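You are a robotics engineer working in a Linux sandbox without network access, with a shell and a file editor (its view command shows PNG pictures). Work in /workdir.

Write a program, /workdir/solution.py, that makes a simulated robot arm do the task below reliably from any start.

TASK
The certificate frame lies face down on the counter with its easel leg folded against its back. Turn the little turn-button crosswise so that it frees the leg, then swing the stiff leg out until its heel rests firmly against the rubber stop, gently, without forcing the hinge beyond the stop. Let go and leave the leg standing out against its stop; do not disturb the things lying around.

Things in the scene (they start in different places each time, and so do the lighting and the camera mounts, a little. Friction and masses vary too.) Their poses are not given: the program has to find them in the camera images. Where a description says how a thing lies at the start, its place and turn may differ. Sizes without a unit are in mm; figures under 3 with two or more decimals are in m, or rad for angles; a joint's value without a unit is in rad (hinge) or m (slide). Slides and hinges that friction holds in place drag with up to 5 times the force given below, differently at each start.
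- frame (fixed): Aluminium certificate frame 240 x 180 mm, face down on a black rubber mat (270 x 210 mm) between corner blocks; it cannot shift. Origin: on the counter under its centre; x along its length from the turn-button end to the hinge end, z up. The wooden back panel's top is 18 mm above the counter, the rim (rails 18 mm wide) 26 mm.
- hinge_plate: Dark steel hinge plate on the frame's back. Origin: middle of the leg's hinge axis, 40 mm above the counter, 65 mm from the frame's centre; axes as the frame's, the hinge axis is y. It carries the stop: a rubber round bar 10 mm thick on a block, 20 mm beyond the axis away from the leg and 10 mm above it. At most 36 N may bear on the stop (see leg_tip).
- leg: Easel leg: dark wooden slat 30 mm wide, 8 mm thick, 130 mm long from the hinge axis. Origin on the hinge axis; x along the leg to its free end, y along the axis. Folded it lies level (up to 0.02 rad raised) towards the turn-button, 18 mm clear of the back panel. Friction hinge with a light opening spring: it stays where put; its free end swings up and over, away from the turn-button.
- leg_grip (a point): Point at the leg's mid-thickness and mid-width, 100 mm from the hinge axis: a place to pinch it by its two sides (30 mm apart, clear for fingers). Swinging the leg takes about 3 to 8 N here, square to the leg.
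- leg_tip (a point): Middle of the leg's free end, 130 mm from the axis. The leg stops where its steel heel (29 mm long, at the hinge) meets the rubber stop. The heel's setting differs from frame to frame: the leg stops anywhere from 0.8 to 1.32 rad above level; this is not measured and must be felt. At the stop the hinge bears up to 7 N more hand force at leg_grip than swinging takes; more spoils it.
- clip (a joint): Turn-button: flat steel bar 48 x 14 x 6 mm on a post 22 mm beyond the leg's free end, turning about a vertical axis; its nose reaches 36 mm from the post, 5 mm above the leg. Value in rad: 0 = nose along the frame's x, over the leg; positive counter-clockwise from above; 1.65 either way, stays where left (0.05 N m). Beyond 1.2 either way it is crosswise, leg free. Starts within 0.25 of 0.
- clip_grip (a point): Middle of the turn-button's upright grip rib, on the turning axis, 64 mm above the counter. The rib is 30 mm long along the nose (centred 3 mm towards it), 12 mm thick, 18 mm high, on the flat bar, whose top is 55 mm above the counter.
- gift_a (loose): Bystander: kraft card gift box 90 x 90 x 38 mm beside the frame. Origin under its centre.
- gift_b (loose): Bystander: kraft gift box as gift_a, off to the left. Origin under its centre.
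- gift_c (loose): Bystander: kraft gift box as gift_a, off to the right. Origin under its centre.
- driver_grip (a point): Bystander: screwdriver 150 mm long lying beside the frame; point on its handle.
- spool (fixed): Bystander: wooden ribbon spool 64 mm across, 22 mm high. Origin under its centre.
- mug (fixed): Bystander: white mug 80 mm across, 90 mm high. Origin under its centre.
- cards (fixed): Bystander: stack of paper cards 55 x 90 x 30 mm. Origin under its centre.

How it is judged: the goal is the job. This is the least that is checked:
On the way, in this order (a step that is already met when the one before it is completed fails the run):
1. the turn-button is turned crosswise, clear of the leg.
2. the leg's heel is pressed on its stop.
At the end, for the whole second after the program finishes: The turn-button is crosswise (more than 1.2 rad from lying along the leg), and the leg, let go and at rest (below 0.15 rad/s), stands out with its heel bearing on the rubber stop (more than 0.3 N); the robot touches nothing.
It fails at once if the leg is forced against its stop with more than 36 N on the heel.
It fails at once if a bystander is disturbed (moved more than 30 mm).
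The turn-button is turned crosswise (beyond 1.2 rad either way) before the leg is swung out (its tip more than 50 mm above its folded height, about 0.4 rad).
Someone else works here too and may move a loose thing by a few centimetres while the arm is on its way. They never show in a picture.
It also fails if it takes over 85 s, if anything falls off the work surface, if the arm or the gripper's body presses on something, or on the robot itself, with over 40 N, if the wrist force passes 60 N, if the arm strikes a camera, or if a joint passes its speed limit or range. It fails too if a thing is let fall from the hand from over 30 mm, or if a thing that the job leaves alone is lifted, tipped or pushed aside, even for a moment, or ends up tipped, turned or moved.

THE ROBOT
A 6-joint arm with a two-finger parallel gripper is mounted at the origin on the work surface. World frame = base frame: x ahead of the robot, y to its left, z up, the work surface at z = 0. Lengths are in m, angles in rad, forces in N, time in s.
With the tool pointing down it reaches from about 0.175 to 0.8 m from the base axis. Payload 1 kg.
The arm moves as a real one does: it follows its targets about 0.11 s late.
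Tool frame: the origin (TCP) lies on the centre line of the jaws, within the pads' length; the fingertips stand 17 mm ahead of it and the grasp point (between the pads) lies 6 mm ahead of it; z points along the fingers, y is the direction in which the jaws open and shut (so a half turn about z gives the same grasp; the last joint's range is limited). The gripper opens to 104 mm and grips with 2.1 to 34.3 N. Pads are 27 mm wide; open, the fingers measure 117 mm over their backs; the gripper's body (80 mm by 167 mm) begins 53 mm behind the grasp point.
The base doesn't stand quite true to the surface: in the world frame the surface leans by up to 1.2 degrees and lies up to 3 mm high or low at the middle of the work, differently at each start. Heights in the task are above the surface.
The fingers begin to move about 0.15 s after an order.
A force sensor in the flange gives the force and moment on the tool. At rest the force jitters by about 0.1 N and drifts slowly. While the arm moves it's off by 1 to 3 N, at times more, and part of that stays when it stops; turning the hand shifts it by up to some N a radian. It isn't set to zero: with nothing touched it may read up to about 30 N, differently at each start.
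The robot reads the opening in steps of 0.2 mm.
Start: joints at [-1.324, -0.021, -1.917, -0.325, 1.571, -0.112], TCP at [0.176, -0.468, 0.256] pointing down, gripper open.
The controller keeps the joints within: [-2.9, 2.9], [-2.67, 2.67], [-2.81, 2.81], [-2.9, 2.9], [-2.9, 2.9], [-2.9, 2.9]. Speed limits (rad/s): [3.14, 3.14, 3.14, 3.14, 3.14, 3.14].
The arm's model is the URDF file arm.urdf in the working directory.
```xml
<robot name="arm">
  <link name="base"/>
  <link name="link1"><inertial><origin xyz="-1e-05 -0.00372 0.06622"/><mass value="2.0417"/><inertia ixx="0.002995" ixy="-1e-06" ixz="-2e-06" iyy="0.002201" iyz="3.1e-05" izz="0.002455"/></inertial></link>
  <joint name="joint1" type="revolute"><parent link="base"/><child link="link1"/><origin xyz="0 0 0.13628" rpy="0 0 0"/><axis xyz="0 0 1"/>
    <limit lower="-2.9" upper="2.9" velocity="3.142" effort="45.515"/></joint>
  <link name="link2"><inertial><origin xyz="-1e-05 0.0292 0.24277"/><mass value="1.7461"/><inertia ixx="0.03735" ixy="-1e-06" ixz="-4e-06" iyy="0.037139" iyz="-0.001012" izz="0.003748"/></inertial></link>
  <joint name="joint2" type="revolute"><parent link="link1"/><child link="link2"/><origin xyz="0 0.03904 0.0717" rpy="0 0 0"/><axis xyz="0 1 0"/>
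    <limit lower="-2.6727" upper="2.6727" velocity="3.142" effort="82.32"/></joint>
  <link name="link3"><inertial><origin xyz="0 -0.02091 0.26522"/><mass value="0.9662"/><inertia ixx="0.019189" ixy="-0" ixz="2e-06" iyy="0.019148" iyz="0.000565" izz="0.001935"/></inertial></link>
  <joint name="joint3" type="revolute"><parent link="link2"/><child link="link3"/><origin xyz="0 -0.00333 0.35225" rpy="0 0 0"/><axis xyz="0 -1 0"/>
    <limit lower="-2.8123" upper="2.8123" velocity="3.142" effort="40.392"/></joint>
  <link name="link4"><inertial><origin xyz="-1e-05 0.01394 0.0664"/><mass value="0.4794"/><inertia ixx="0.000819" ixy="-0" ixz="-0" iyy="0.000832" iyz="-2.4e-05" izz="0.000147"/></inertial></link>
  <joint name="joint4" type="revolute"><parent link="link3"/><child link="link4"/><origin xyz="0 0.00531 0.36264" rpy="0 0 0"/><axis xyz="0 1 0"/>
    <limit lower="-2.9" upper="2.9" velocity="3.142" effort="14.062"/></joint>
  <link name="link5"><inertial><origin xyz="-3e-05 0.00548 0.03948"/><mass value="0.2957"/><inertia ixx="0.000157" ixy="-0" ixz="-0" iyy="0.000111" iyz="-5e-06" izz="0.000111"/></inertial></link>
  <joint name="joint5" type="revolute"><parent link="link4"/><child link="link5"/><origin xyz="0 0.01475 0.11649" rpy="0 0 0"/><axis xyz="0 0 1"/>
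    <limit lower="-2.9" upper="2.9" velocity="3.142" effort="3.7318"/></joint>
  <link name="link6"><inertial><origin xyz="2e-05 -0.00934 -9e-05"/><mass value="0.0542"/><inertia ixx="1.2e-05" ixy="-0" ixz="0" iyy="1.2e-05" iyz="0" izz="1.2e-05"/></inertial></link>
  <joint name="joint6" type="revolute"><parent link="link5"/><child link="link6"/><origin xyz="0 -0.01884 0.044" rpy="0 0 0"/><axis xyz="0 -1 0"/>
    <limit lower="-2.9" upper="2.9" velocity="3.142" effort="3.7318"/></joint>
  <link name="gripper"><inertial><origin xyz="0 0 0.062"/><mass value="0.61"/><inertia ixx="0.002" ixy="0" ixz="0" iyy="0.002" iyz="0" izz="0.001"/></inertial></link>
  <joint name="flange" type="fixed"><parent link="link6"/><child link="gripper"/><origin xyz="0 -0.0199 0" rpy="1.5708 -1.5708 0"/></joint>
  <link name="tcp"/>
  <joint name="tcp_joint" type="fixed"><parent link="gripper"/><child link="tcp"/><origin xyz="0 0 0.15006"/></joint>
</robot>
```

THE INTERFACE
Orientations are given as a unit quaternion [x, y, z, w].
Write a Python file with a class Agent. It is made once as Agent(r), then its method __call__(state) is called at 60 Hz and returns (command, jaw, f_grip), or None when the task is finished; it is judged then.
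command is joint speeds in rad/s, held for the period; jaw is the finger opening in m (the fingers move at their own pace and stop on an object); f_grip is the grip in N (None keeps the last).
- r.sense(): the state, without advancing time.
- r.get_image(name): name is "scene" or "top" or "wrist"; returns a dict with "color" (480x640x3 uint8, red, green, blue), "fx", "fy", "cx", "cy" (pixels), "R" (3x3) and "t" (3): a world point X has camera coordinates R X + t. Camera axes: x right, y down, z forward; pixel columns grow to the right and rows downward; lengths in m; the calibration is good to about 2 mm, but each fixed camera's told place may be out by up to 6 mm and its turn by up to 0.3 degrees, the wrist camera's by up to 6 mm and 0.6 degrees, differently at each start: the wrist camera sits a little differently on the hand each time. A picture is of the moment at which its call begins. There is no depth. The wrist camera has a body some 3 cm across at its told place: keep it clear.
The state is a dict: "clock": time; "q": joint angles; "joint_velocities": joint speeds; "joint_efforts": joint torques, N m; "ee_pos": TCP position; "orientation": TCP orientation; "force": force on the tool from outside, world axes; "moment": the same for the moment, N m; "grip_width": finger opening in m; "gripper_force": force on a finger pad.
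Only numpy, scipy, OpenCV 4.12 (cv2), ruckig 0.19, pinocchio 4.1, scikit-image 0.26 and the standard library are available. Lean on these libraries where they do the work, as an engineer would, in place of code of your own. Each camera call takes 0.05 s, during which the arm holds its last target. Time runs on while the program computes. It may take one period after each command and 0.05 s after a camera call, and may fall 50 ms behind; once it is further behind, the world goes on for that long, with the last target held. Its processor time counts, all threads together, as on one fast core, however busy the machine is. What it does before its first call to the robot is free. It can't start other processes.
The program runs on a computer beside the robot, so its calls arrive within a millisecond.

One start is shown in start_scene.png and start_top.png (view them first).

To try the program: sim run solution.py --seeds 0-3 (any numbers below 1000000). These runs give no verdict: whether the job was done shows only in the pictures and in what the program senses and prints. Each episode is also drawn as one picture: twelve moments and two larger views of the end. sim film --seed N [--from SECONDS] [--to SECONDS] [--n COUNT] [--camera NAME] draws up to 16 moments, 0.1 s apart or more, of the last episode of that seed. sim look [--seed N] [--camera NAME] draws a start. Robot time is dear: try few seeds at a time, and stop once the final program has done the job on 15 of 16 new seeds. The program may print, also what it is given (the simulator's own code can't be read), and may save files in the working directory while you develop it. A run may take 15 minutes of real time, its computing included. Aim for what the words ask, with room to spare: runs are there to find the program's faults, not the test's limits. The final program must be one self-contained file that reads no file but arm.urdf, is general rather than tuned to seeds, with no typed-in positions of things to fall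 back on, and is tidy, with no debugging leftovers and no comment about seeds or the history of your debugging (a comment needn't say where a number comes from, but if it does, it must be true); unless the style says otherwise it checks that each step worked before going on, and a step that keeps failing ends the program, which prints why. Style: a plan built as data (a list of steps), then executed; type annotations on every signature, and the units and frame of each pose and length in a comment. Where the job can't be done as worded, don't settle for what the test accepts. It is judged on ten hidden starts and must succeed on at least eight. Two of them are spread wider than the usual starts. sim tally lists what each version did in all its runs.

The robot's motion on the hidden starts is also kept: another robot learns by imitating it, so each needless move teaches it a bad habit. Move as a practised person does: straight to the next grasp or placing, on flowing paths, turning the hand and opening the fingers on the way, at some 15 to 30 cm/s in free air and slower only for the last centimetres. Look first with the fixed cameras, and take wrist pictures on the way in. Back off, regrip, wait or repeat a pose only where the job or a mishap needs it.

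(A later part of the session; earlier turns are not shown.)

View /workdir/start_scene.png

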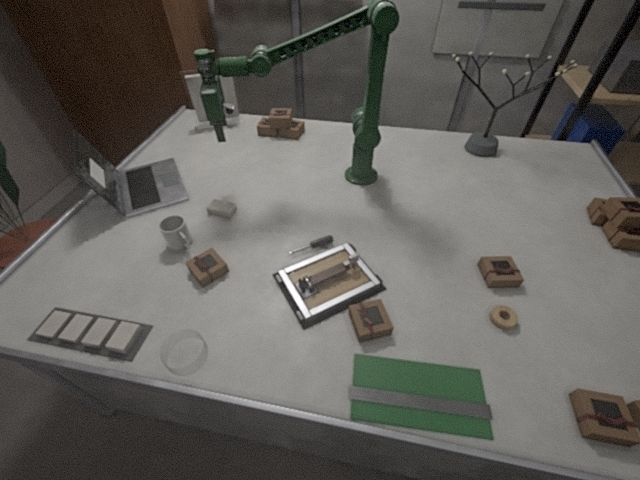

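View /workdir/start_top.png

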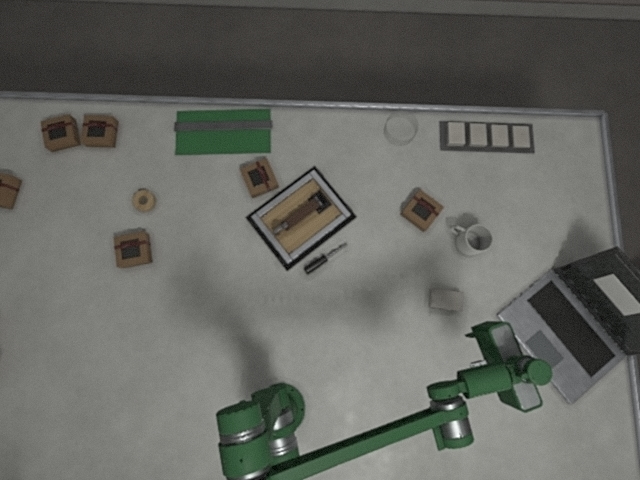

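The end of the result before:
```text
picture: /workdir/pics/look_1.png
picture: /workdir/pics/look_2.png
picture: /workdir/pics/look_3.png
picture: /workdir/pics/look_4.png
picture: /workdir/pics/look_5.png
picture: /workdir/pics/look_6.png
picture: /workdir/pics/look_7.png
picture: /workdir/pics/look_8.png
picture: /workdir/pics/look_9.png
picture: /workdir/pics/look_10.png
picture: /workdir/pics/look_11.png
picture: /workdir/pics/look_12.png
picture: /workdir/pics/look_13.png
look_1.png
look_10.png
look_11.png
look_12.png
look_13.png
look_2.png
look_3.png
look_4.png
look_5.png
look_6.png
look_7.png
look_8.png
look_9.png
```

```bash
cd /workdir; python -c "
import cv2
I=[cv2.imread(f'pics/look_{i}.png') for i in range(1,13)]
print(I[0].shape)
cv2.imwrite('z.png',cv2.resize(cv2.vconcat([cv2.hconcat(I[i*4:i*4+4]) for i in range(3)]),None,fx=.75,fy=.75,interpolation=cv2.INTER_AREA))"
```

View /workdir/z.png

View /workdir/pics/look_13.png

```text
(480, 640, 3)
```

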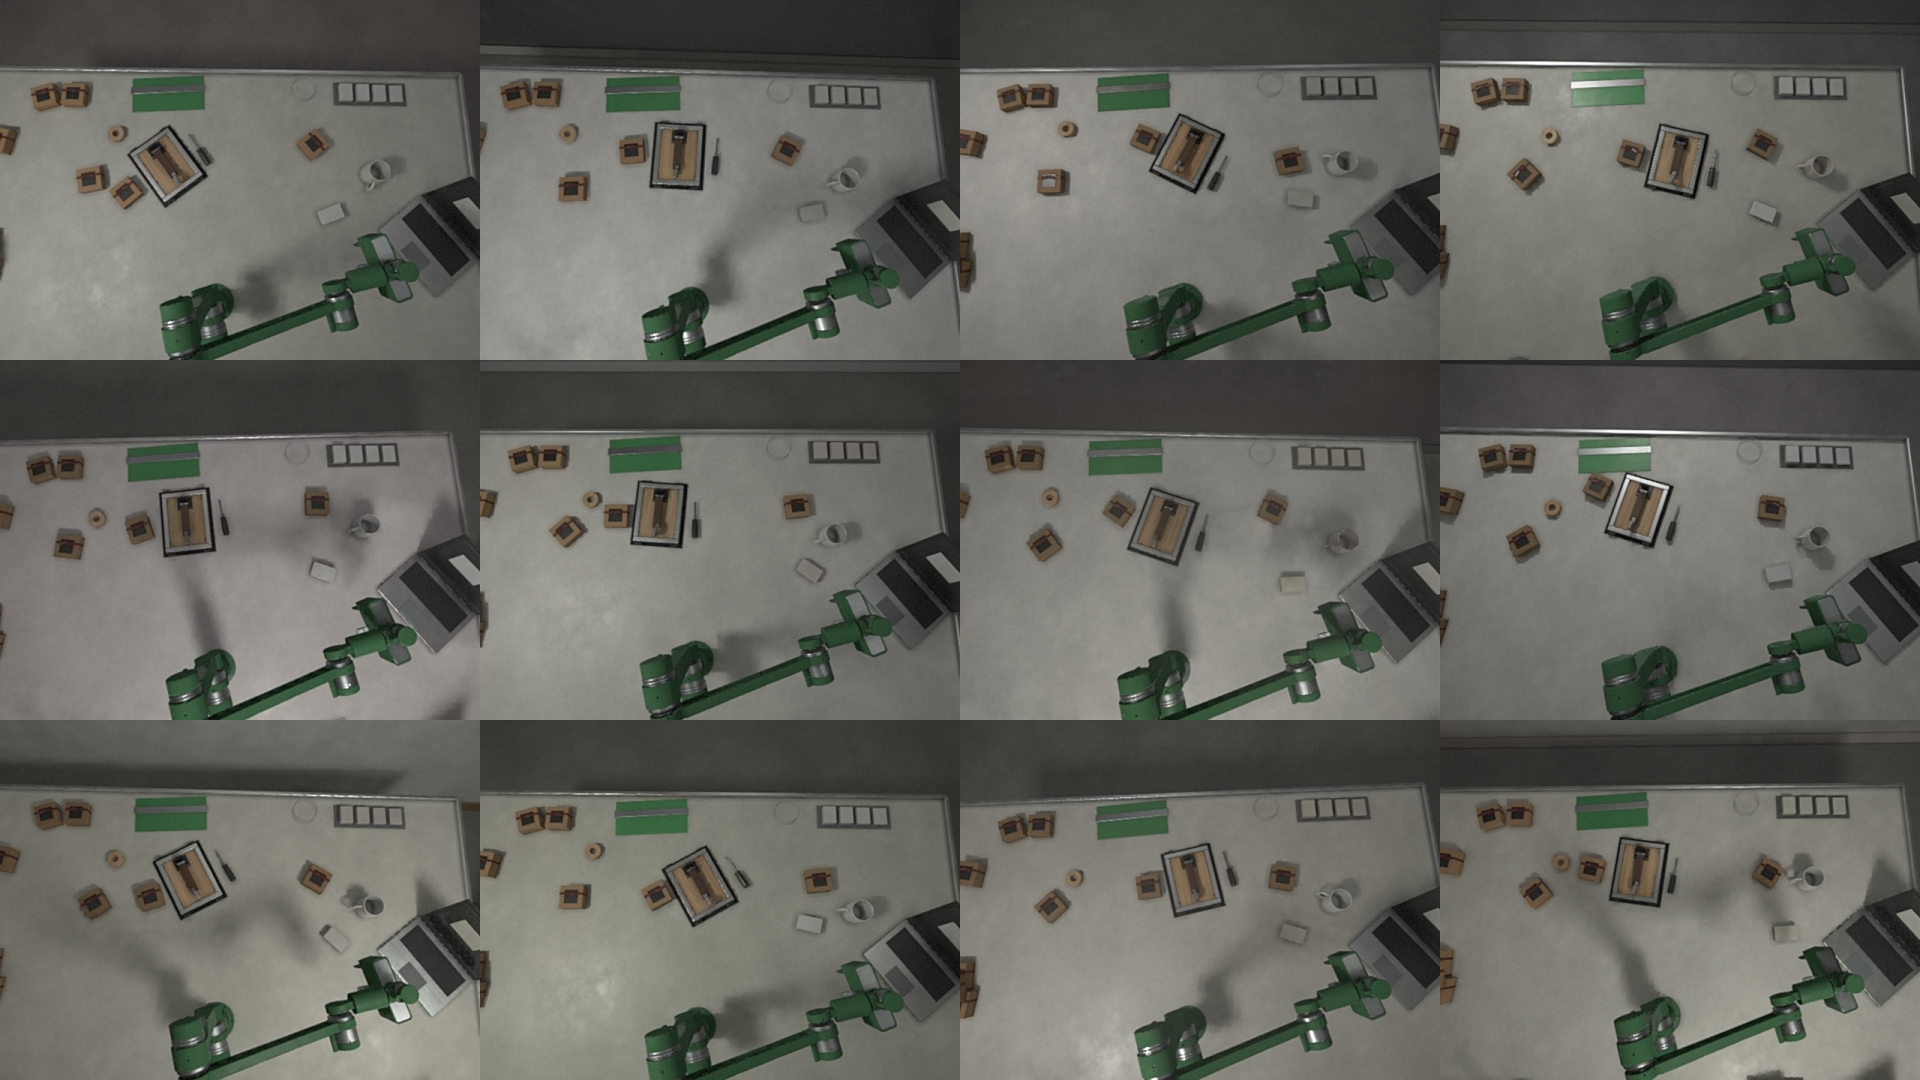

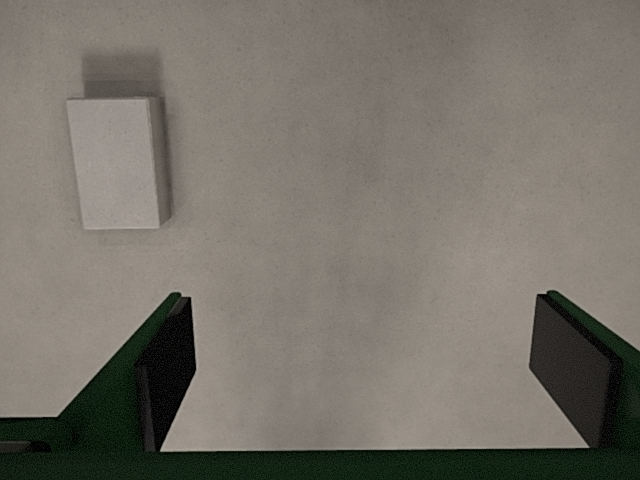

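```bash
cd /workdir; mkdir -p data dev; cat > dev/probe0.py <<'E'
import pickle, numpy as np, time
class Agent:
    def __init__(s,r): s.r=r
    def __call__(s,st):
        d={'st':st}
        for n in('top','scene','wrist'): d[n]=s.r.get_image(n)
        pickle.dump(d,open('data/p0_%d.pkl'%time.time_ns(),'wb'))
        np.set_printoptions(precision=4,suppress=True)
        from scipy.spatial.transform import Rotation as Ro
        Rh=Ro.from_quat(st['orientation']).as_matrix()
        for n in('top','scene'): print(n,d[n]['fx'],d[n]['cx'],-d[n]['R'].T@d[n]['t'])
        w=d['wrist'];print(w['fx'],w['fy'],w['cx'],w['cy'],Rh.T@(-w['R'].T@w['t']-st['ee_pos']),(Rh.T@w['R'].T).round(4).tolist())
        print(st)
        return None
E
time sim run dev/probe0.py --seeds 0-5; ls data
```

```text
seed 0: ran (1.45 s)
  peaks (forces smoothed over 0.04 s; joint_speed as a share of its limit): {'wrist_N': 0.01, 'joint_speed': 0.0}
  printed:
    top 408.7038173736653 316.21984968066465 [ 0.268  -0.0887  1.2073]
    scene 327.36756301710204 318.0455988688589 [1.1373 0.0125 0.783 ]
    514.5785010472601 514.5785010472601 324.99945062077546 229.10014953783912 [ 0.0657 -0.0093 -0.1306] [[0.0009, -0.9672, -0.2541], [1.0, 0.0004, 0.0021], [-0.0019, -0.2541, 0.9672]]
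    {'clock': 0.0, 'q': array([-1.3217, -0.0206, -1.9203, -0.3202,  1.5724, -0.1118]), 'joint_velocities': array([ 0.0018, -0.0013, -0.004 , -0.0019, -0.0038,  0.    ]), 'joint_efforts': array([ -0.0256, -10.392 ,   9.1389,  -1.8343,  -0.0113,   0.0069]), 'ee_pos': array([ 0.1763, -0.4657,  0.2528]), 'orientation': array([ 0.8225, -0.5687, -0.0028, -0.0035]), 'force': array([  6.476 ,  12.5113, -20.9605]), 'moment': array([ 0.4057, -0.0213,  0.1132]), 'gripper_force': 0.0, 'grip_width': 0.10380600000000001}
seed 1: ran (1.45 s)
  peaks (forces smoothed over 0.04 s; joint_speed as a share of its limit): {'wrist_N': 0.28, 'joint_speed': 0.0}
  printed:
    top 408.7038173736653 316.21984968066465 [ 0.2866 -0.0533  1.1897]
    scene 327.36756301710204 318.0455988688589 [1.1341 0.0428 0.769 ]
    514.5785010472601 514.5785010472601 324.99945062077546 229.10014953783912 [ 0.0658 -0.0093 -0.1307] [[0.0009, -0.9673, -0.2538], [1.0, 0.0004, 0.0021], [-0.0019, -0.2538, 0.9673]]
    {'clock': 0.0, 'q': array([-1.3238, -0.0192, -1.9203, -0.3201,  1.569 , -0.1119]), 'joint_velocities': array([-0.0005, -0.0006,  0.0002, -0.0091,  0.0042,  0.0031]), 'joint_efforts': array([ 0.7681, -8.4224,  9.124 , -1.818 ,  0.053 ,  0.0164]), 'ee_pos': array([ 0.1747, -0.4663,  0.2521]), 'orientation': array([ 0.822 , -0.5695, -0.0044, -0.0027]), 'force': array([  1.8809, -11.8815,  -5.4037]), 'moment': array([ 0.0327, -0.0005,  0.0206]), 'gripper_force': 0.0, 'grip_width': 0.10380600000000001}
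seed 2: ran (1.45 s)
  peaks (forces smoothed over 0.04 s; joint_speed as a share of its limit): {'wrist_N': 0.01, 'joint_speed': 0.0}
  printed:
    top 408.7038173736653 316.21984968066465 [ 0.2605 -0.0998  1.1862]
    scene 327.36756301710204 318.0455988688589 [1.1069 0.0366 0.7773]
    514.5785010472601 514.5785010472601 324.99945062077546 229.10014953783912 [ 0.0657 -0.0092 -0.1306] [[0.0009, -0.9672, -0.2541], [1.0, 0.0004, 0.0021], [-0.0019, -0.2541, 0.9672]]
    {'clock': 0.0, 'q': array([-1.3217, -0.0206, -1.9203, -0.3202,  1.5725, -0.1118]), 'joint_velocities': array([-0.0011, -0.0017,  0.0022,  0.0012,  0.0016, -0.0027]), 'joint_efforts': array([ -0.0874, -10.4118,   9.1422,  -1.8405,  -0.0261,  -0.0126]), 'ee_pos': array([ 0.1764, -0.4657,  0.2528]), 'orientation': array([ 0.8225, -0.5687, -0.0027, -0.0035]), 'force': array([ -0.4836,  -4.5653, -17.9755]), 'moment': array([ 0.1085, -0.269 ,  0.0662]), 'gripper_force': 0.0, 'grip_width': 0.10380600000000001}
seed 3: ran (1.45 s)
  peaks (forces smoothed over 0.04 s; joint_speed as a share of its limit): {'wrist_N': 0.28, 'joint_speed': 0.0}
  printed:
    top 408.7038173736653 316.21984968066465 [ 0.2695 -0.0938  1.2144]
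    scene 327.36756301710204 318.0455988688589 [1.1111 0.0427 0.7859]
    514.5785010472601 514.5785010472601 324.99945062077546 229.10014953783912 [ 0.0658 -0.0092 -0.1307] [[0.0009, -0.9673, -0.2538], [1.0, 0.0004, 0.0021], [-0.0019, -0.2538, 0.9673]]
    {'clock': 0.0, 'q': array([-1.3216, -0.0192, -1.9203, -0.3201,  1.5727, -0.1117]), 'joint_velocities': array([-0.0022,  0.0006,  0.0034, -0.0068, -0.0029, -0.0022]), 'joint_efforts': array([-0.2498, -8.5008,  9.0968, -1.8053, -0.0399, -0.0027]), 'ee_pos': array([ 0.1764, -0.4657,  0.2521]), 'orientation': array([ 0.8225, -0.5687, -0.0032, -0.0041]), 'force': array([ 5.8914, -0.0424,  0.5137]), 'moment': array([-0.009 , -0.0757,  0.0507]), 'gripper_force': 0.0, 'grip_width': 0.10380600000000001}
seed 4: ran (1.45 s)
  peaks (forces smoothed over 0.04 s; joint_speed as a share of its limit): {'wrist_N': 0.02, 'joint_speed': 0.0}
  printed:
    top 408.7038173736653 316.21984968066465 [ 0.2978 -0.0795  1.2156]
    scene 327.36756301710204 318.0455988688589 [1.1591 0.0406 0.7638]
    514.5785010472601 514.5785010472601 324.99945062077546 229.10014953783912 [ 0.0657 -0.0093 -0.1306] [[0.0009, -0.9672, -0.2541], [1.0, 0.0004, 0.0021], [-0.0019, -0.2541, 0.9672]]
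    {'clock': 0.0, 'q': array([-1.3259, -0.0206, -1.9203, -0.3202,  1.569 , -0.112 ]), 'joint_velocities': array([-0.0003,  0.0007, -0.001 , -0.0008, -0.0011,  0.0006]), 'joint_efforts': array([  0.1537, -10.5624,   9.1014,  -1.8231,   0.0171,  -0.0093]), 'ee_pos': array([ 0.1737, -0.4666,  0.2528]), 'orientation': array([ 0.8214, -0.5704, -0.0039, -0.0022]), 'force': array([-14.6413,  -1.2076,  -4.4385]), 'moment': array([-0.0654,  0.3995,  0.1159]), 'gripper_force': 0.0, 'grip_width': 0.10380600000000001}
seed 5: ran (1.45 s)
  peaks (forces smoothed over 0.04 s; joint_speed as a share of its limit): {'wrist_N': 0.01, 'joint_speed': 0.0}
  printed:
    top 408.7038173736653 316.21984968066465 [ 0.2712 -0.0965  1.217 ]
    scene 327.36756301710204 318.0455988688589 [1.1495 0.029  0.7769]
    514.5785010472601 514.5785010472601 324.99945062077546 229.10014953783912 [ 0.0657 -0.0092 -0.1306] [[0.0009, -0.9672, -0.2541], [1.0, 0.0004, 0.0021], [-0.0019, -0.2541, 0.9672]]
    {'clock': 0.0, 'q': array([-1.3217, -0.0206, -1.9203, -0.3202,  1.5725, -0.1117]), 'joint_velocities': array([ 0.0009,  0.0035, -0.0017, -0.0028, -0.0004,  0.0002]), 'joint_efforts': array([ -0.0629, -10.4141,   9.1338,  -1.8229,  -0.0449,   0.008 ]), 'ee_pos': array([ 0.1763, -0.4657,  0.2528]), 'orientation': array([ 0.8225, -0.5687, -0.0027, -0.0035]), 'force': array([  2.8898, -14.7255,  -2.8696]), 'moment': array([-1.0052, -0.1135, -0.4357]), 'gripper_force': 0.0, 'grip_width': 0.10380600000000001}
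6 run
p0_1799216461156171664.pkl
p0_1799216461835407336.pkl
p0_1799216462009732214.pkl
p0_1799216462589168325.pkl
p0_1799216466929612104.pkl
p0_1799216467132866936.pkl

real	0m15.542s
user	0m0.060s
sys	0m0.029s
```

```bash
cd /workdir; cat > dev/coarse.py <<'E'
import numpy as np, cv2
cv2.setNumThreads(1)
def project(im,X):
    c=X@im['R'].T+im['t']
    return np.stack([im['fx']*c[...,0]/c[...,2]+im['cx'],im['fy']*c[...,1]/c[...,2]+im['cy']],-1)
def coarse(im):
    cell=0.005
    xs=np.arange(0.1,0.95,cell); ys=np.arange(-0.6,0.6,cell)
    X=np.stack([*np.meshgrid(xs,ys),np.full((len(ys),len(xs)),0.018)],-1)
    uv=project(im,X).astype(np.float32)
    pl=cv2.remap(cv2.GaussianBlur(im['color'],(0,0),0.7),uv,None,cv2.INTER_LINEAR,borderMode=cv2.BORDER_REPLICATE).astype(np.float32)+8
    f=[np.log(pl.mean(2)),np.log(pl[...,0]/pl[...,2])]
    g=np.arange(-36,37)*cell; gx,gy=np.meshgrid(g,g)
    best=[]
    for yaw in np.radians(np.arange(-180,180,6)):
        x=gx*np.cos(yaw)+gy*np.sin(yaw); y=-gx*np.sin(yaw)+gy*np.cos(yaw)
        T=np.zeros(gx.shape+(2,),np.float32)
        for cx,hx,hy,v in [(0,.135,.105,(-1.2,0)),(0,.12,.09,(0,0)),(0,.102,.072,(-.3,.6)),(0,.065,.015,(-.8,.4)),(.075,.022,.03,(-1.1,0))]:
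            T[(abs(x-cx)<hx)&(abs(y)<hy)]=v
        s=sum(cv2.matchTemplate(f[k],np.ascontiguousarray(T[...,k]),cv2.TM_CCOEFF_NORMED) for k in(0,1))/2
        _,m,_,(i,j)=cv2.minMaxLoc(s)
        best.append((m,xs[i+36],ys[j+36],yaw))
    b=max(best); o=max(k for k in best if abs((k[3]-b[3]+np.pi)%(2*np.pi)-np.pi)>.5)
    return b,o
if __name__=='__main__':
    import glob,pickle,time
    for f in sorted(glob.glob('data/p0*')):
        d=pickle.load(open(f,'rb'));t=time.process_time();print(np.round(coarse(d['top']),3).tolist(),time.process_time()-t)
E
python dev/coarse.py
cat > dev/probe1.py <<'E'
import pickle, numpy as np, time, sys, pinocchio as pin
sys.path.insert(0,'/workdir/dev')
E
sed '/^if __name__/,$d' dev/coarse.py >> dev/probe1.py
cat >> dev/probe1.py <<'E'
from scipy.spatial.transform import Rotation as Ro
class Agent:
    def __init__(s,r):
        s.r=r; s.m=pin.buildModelFromUrdf('arm.urdf'); s.d=s.m.createData(); s.f=s.m.getFrameId('tcp'); s.g=s.run(); s.log=[]; s.ims=[]; s.jaw=.104
    def ik(s,p,R,q):
        q=q.copy()
        for _ in range(30):
            J=pin.computeFrameJacobian(s.m,s.d,q,s.f,pin.LOCAL_WORLD_ALIGNED); pin.framesForwardKinematics(s.m,s.d,q);M=s.d.oMf[s.f]
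            e=np.r_[p-M.translation,pin.log3(R@M.rotation.T)]
            if abs(e).max()<1e-7:break
            dq=np.linalg.solve(J,e); q+=dq/max(1,abs(dq).max()/.3)
        return q
    def go(s,q1,T):
        q0=s.q.copy();n=int(T*60)
        for i in range(1,n+1):
            u=i/n;q=q0+(q1-q0)*(10*u**3-15*u**4+6*u**5);v=(q-s.q)*60;s.q=q;yield v
    def snap(s):
        st=s.r.sense();s.ims.append((st,s.r.get_image('wrist')))
    def run(s):
        s.q=s.st['q'].copy()
        s.top=s.r.get_image('top');s.scene=s.r.get_image('scene');s.snap()
        (m,x,y,yaw),_=coarse(s.top);s.c=(x,y,yaw)
        Rz=Ro.from_euler('z',yaw).as_matrix();R=Rz@np.diag([1,-1,-1.]);o=np.array([x,y,0])
        for k,(p,T,j) in enumerate([((-.04,0,.24),2.5,.104),((-.087,0,.17),1,.06),((-.087,0,.11),1,.04)]):
            s.jaw=j
            for i,v in enumerate(s.go(s.ik(o+Rz@p,R,s.q),T)):
                yield v
                if k==0 and i in(95,115): s.snap()
            for _ in range(30): yield np.zeros(6)
            s.snap()
        pickle.dump(dict(top=s.top,scene=s.scene,ims=s.ims,log=s.log,c=s.c),open('data/p1_%.3f_%.3f.pkl'%(x,y),'wb'))
    def __call__(s,st):
        s.st=st;v=next(s.g,None)
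        if v is None:return None
        s.log.append((st,s.q.copy()))
        return v,s.jaw,10.
E
sim run dev/probe1.py --seeds 0-2; ls data
```

```text
[[0.702, 0.515, 0.205, 0.628], [0.649, 0.515, 0.205, -2.513]] 0.174768437
[[0.758, 0.565, -0.005, -0.419], [0.701, 0.565, -0.005, 2.723]] 0.168505848
[[0.785, 0.555, 0.07, 0.0], [0.697, 0.555, 0.07, -3.142]] 0.1706330439999999
[[0.791, 0.515, -0.075, -0.209], [0.732, 0.515, -0.075, 2.932]] 0.17408218899999994
[[0.789, 0.56, 0.12, 0.105], [0.733, 0.56, 0.12, -3.037]] 0.17211541099999983
[[0.737, 0.565, 0.15, -0.105], [0.684, 0.565, 0.15, 3.037]] 0.17970091999999993
seed 0: ran (7.7 s)
  peaks (forces smoothed over 0.04 s; joint_speed as a share of its limit): {'wrist_N': 2.45, 'joint_speed': 0.38}
seed 1: ran (7.7 s)
  peaks (forces smoothed over 0.04 s; joint_speed as a share of its limit): {'wrist_N': 2.7, 'joint_speed': 0.32}
seed 2: ran (7.7 s)
  peaks (forces smoothed over 0.04 s; joint_speed as a share of its limit): {'wrist_N': 1.94, 'joint_speed': 0.3}
seed 0 drawn, picture: /workdir/pics/film_9_0.png
seed 1 drawn, picture: /workdir/pics/film_9_1.png
seed 2 drawn, picture: /workdir/pics/film_9_2.png
3 run
p0_1799216461156171664.pkl
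p0_1799216461835407336.pkl
p0_1799216462009732214.pkl
p0_1799216462589168325.pkl
p0_1799216466929612104.pkl
p0_1799216467132866936.pkl
p1_0.515_0.205.pkl
p1_0.555_0.070.pkl
p1_0.565_-0.005.pkl
```

```bash
cd /workdir; python -c "
import cv2,pickle,glob,numpy as np
rows=[]
for f in sorted(glob.glob('data/p1*')):
    d=pickle.load(open(f,'rb'))
    rows.append(cv2.hconcat([d['ims'][i][1]['color'][...,::-1] for i in (1,3,5)]))
    np.set_printoptions(precision=4,suppress=True,linewidth=200)
    for i in range(0,len(d['log']),20):
        st,q=d['log'][i]
        if f.endswith('205.pkl'): print(round(st['clock'],2),st['q']-q,st['ee_pos'],(st['force']-d['log'][0][0]['force']).round(2),(st['moment']-d['log'][0][0]['moment']).round(3),st['grip_width'])
cv2.imwrite('z.png',cv2.vconcat(rows))"
```

View /workdir/z.png

View /workdir/pics/film_9_0.png

```text
0.0 [-0. -0. -0.  0.  0.  0.] [ 0.1763 -0.4657  0.2528] [0. 0. 0.] [0. 0. 0.] 0.10380600000000001
0.48 [-0.0268 -0.0013  0.0005 -0.002  -0.0032  0.0048] [ 0.1796 -0.4653  0.2538] [ 0.06 -0.66 -0.15] [-0.024  0.008  0.   ] 0.10380600000000001
0.82 [-0.0758 -0.0051  0.0018 -0.0015 -0.0033  0.014 ] [ 0.2349 -0.4424  0.2549] [-4.53 -0.47  0.6 ] [-0.028  0.089 -0.006] 0.10380600000000001
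1.15 [-0.1204 -0.0067  0.0015 -0.0002 -0.0029  0.0216] [ 0.3459 -0.3665  0.2529] [-4.27 -0.61 -0.2 ] [-0.123  0.152 -0.013] 0.10380600000000001
1.48 [-0.1354 -0.0073  0.0014  0.0003  0.0001  0.024 ] [ 0.4593 -0.2178  0.2499] [-8.22 -2.08  1.1 ] [-0.252  0.208 -0.042] 0.10380600000000001
1.87 [-0.0867 -0.0058  0.0016 -0.0009 -0.0016  0.0122] [ 0.5121 -0.0213  0.2465] [-11.39  -7.38  -0.1 ] [-0.399  0.253 -0.048] 0.10380600000000001
2.25 [-0.0469 -0.0043  0.002  -0.0021  0.0001  0.0055] [0.5021 0.1173 0.2443] [-12.54 -10.42   0.71] [-0.524  0.211 -0.05 ] 0.10380600000000001
2.58 [-0.013  -0.0025  0.0027 -0.0037  0.0006  0.0005] [0.4869 0.1741 0.2433] [-13.13 -11.33  -0.1 ] [-0.527  0.185 -0.049] 0.10380600000000001
2.92 [-0.0019 -0.0003  0.0036 -0.0048 -0.0013 -0.0006] [0.485  0.1808 0.2428] [-12.96 -11.79  -0.4 ] [-0.561  0.188 -0.058] 0.10380600000000001
3.25 [-0.0019 -0.0001  0.0038 -0.0049 -0.0015 -0.0004] [0.4851 0.1808 0.2427] [-12.83 -12.03  -0.18] [-0.554  0.183 -0.048] 0.10380600000000001
3.63 [ 0.0035  0.0053  0.039   0.0238 -0.0015  0.0053] [0.4829 0.1785 0.2356] [-13.61 -11.74  -1.28] [-0.537  0.175 -0.058] 0.066357
3.97 [ 0.005   0.0067  0.0499  0.0359 -0.0017  0.0071] [0.4635 0.1636 0.1971] [-13.23 -11.7   -0.73] [-0.543  0.185 -0.055] 0.060006000000000004
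4.3 [-0.0014  0.0015  0.008  -0.0011 -0.0017  0.0008] [0.4481 0.1536 0.1732] [-12.88 -11.75  -0.13] [-0.542  0.186 -0.057] 0.060006000000000004
4.63 [-0.002   0.      0.0041 -0.0051 -0.0017  0.0001] [0.4475 0.1532 0.1727] [-12.96 -11.38  -0.23] [-0.546  0.192 -0.057] 0.060006000000000004
5.02 [-0.0021 -0.0061  0.0065  0.0026 -0.0017  0.0001] [0.4475 0.1532 0.1726] [-13.16 -11.78  -0.23] [-0.545  0.192 -0.057] 0.058911000000000005
5.35 [-0.0021 -0.0273  0.0175  0.035  -0.0017  0.0001] [0.4488 0.1534 0.1527] [-12.8  -11.45   1.12] [-0.535  0.189 -0.056] 0.040077
5.68 [-0.0021 -0.0135  0.0101  0.0156 -0.0017  0.0001] [0.4479 0.1532 0.1196] [-12.55 -11.33   0.58] [-0.557  0.19  -0.053] 0.040077
6.02 [-0.0021 -0.0003  0.004  -0.005  -0.0017 -0.    ] [0.4477 0.1532 0.1126] [-13.09 -11.43  -0.04] [-0.541  0.186 -0.056] 0.040077
```

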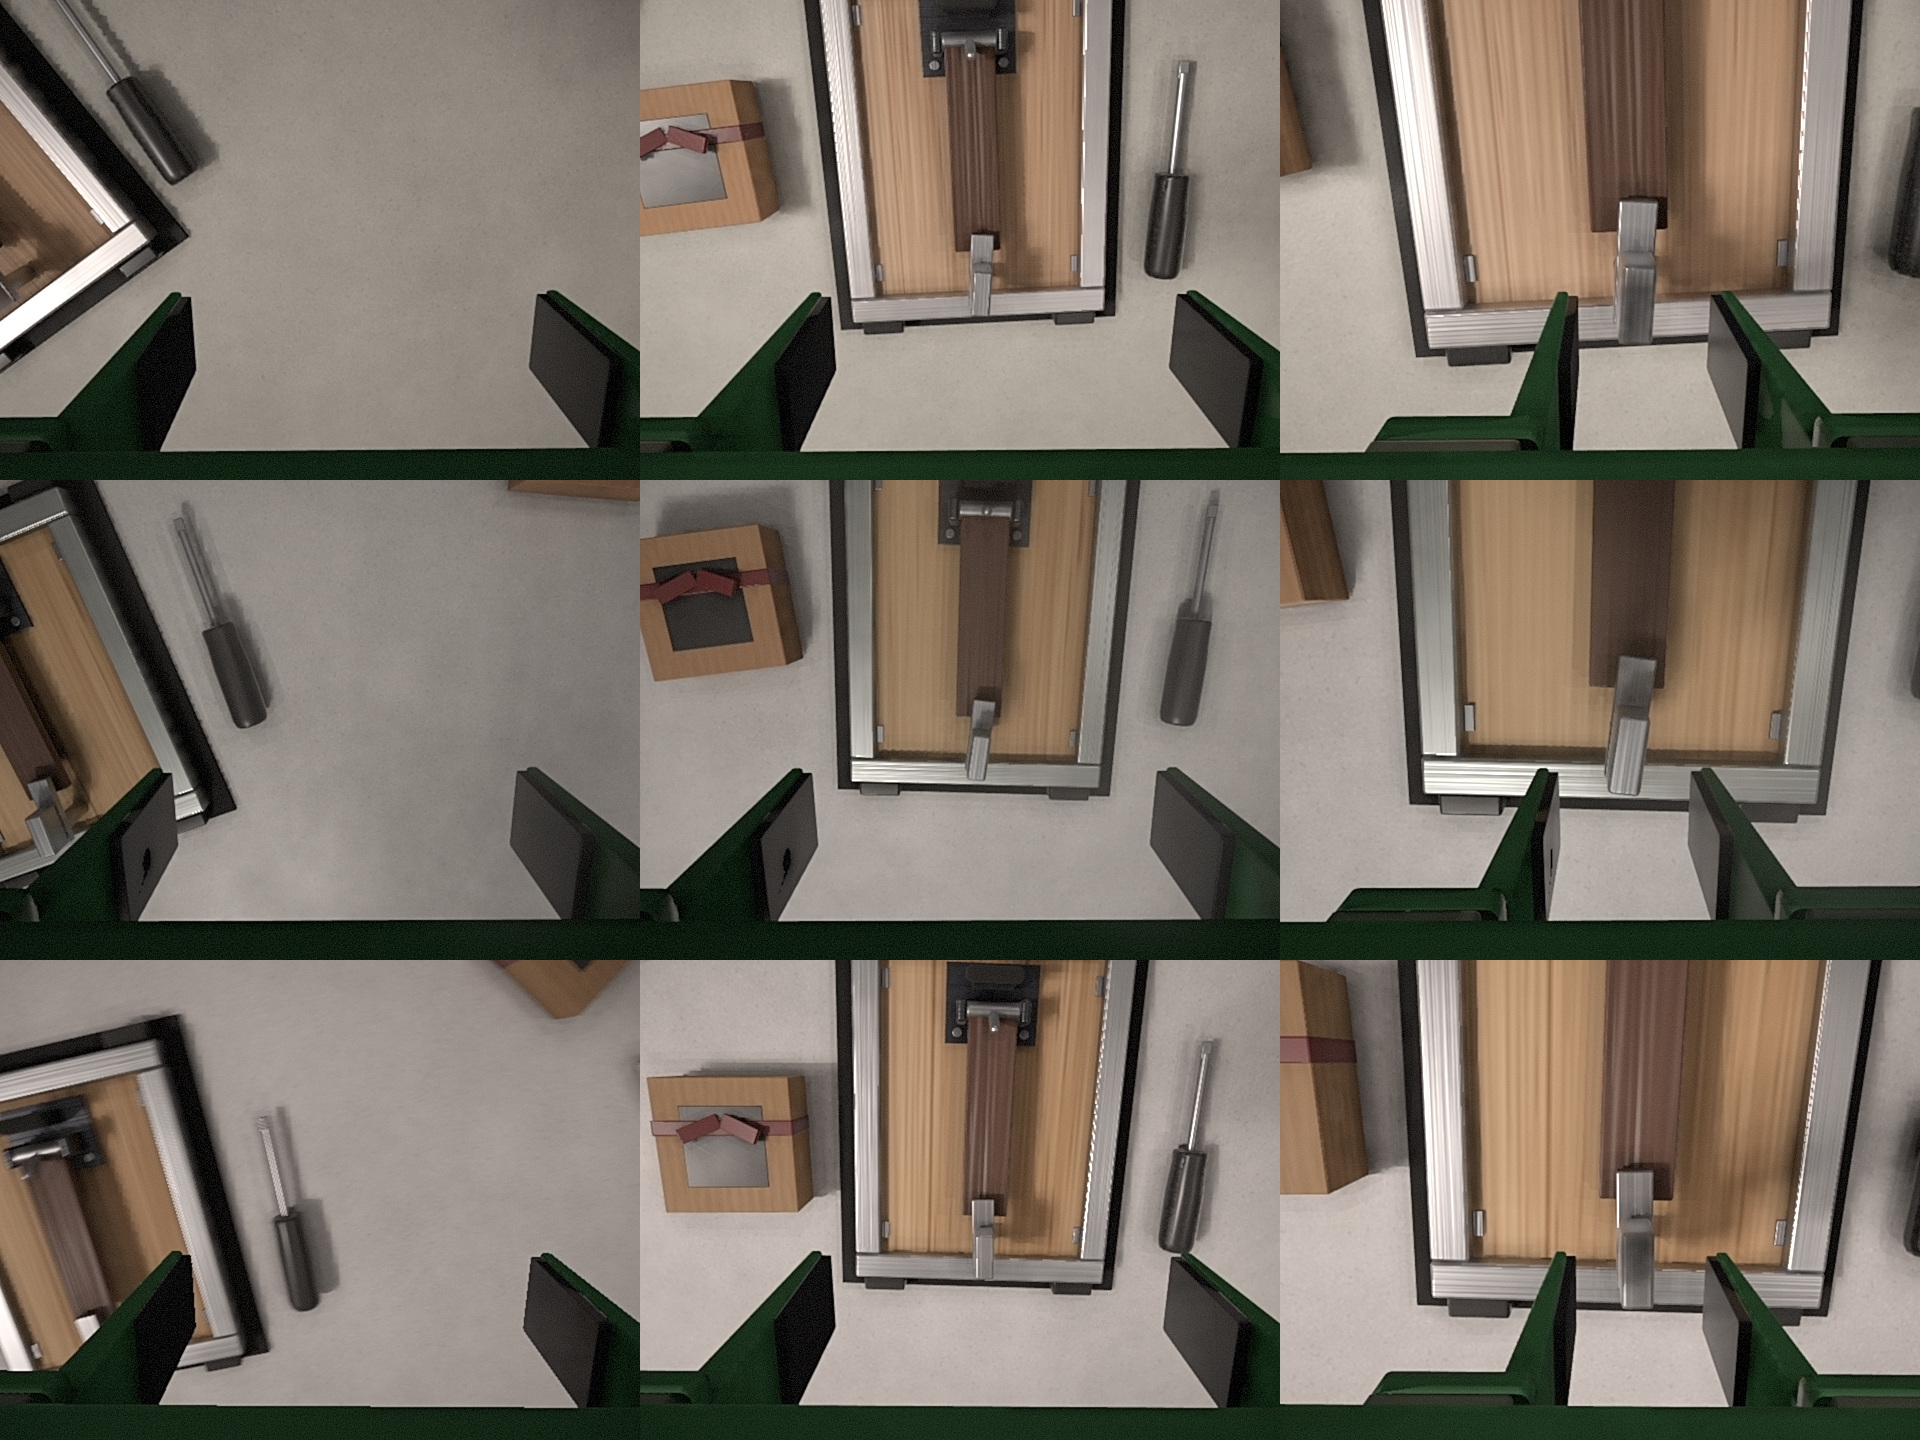

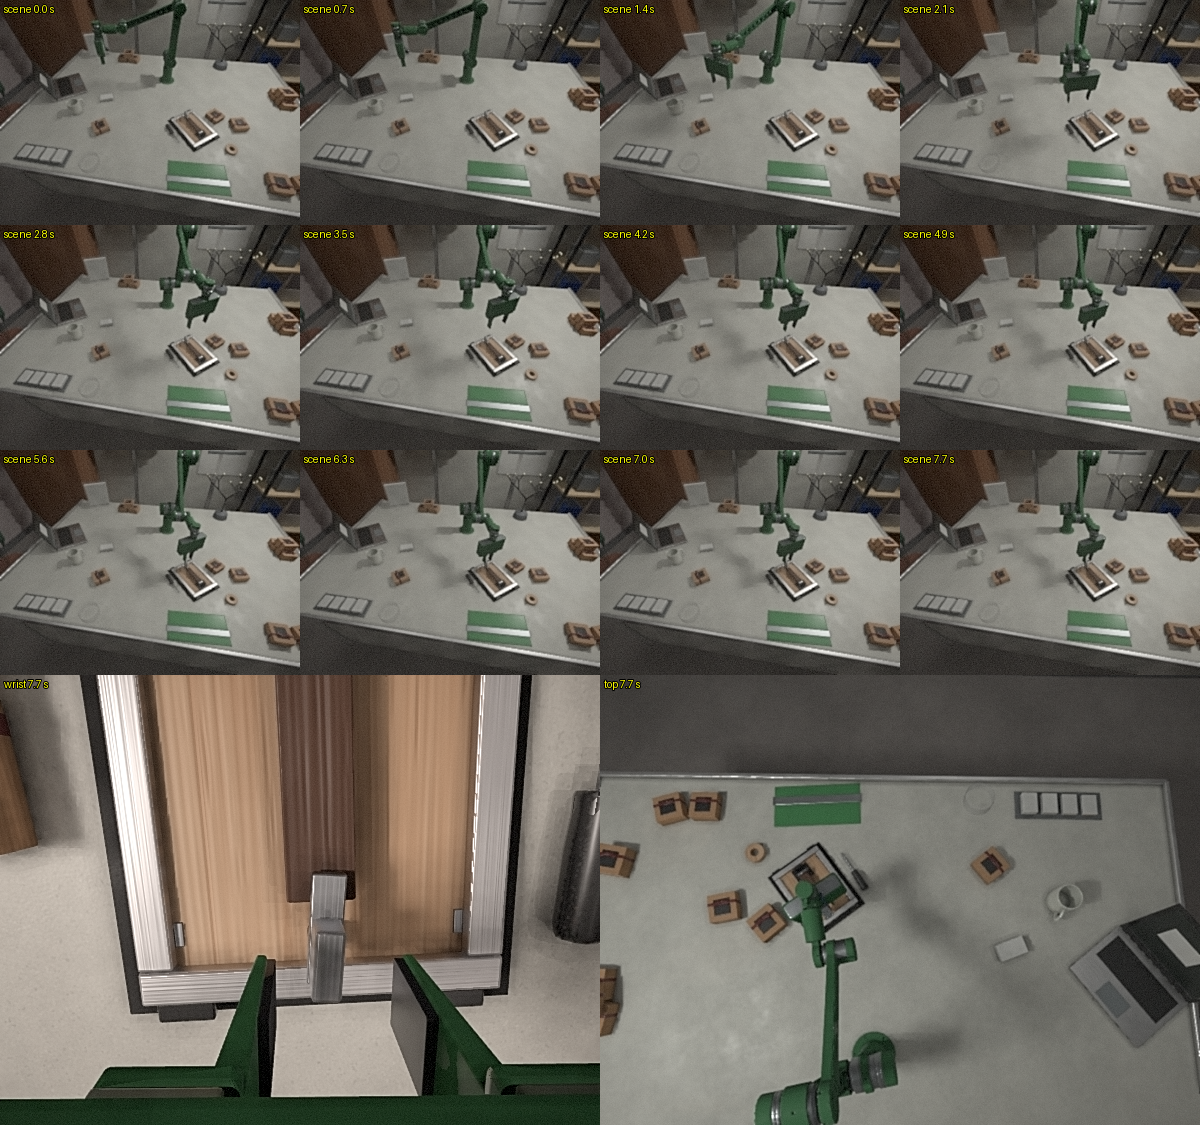

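```bash
cd /workdir; cat > dev/ov.py <<'E'
import cv2,pickle,glob,numpy as np
from scipy.spatial.transform import Rotation as Ro
from coarse import project
rows=[]
for f in sorted(glob.glob('data/p0*')):
    d=pickle.load(open(f,'rb'));st=d['st'];im=d['wrist'];Rh=Ro.from_quat(st['orientation']).as_matrix()
    I=np.clip(255*(im['color'][...,::-1]/255.)**.6,0,255).astype(np.uint8);I=cv2.resize(I,None,fx=1.5,fy=1.5)
    for s in(1,-1):
        P=np.array([[.0135,s*.052,-.02],[.0135,s*.052,.017],[-.0135,s*.052,.017],[-.0135,s*.052,-.02]])@Rh.T+st['ee_pos']
        cv2.polylines(I,[((project(im,P)+.5)*1.5-.5).round().astype(np.int32)],False,(0,0,255))
    rows.append(I[380:])
cv2.imwrite('z.png',cv2.vconcat([cv2.hconcat(rows[i:i+2]) for i in(0,2,4)]))
d=pickle.load(open(sorted(glob.glob('data/p1*'))[1],'rb'))
cv2.imwrite('z2.png',cv2.resize(d['ims'][4][1]['color'][...,::-1],None,fx=2.5,fy=2.5,interpolation=cv2.INTER_CUBIC))
E
python dev/ov.py
```

View /workdir/z.png

View /workdir/z2.png

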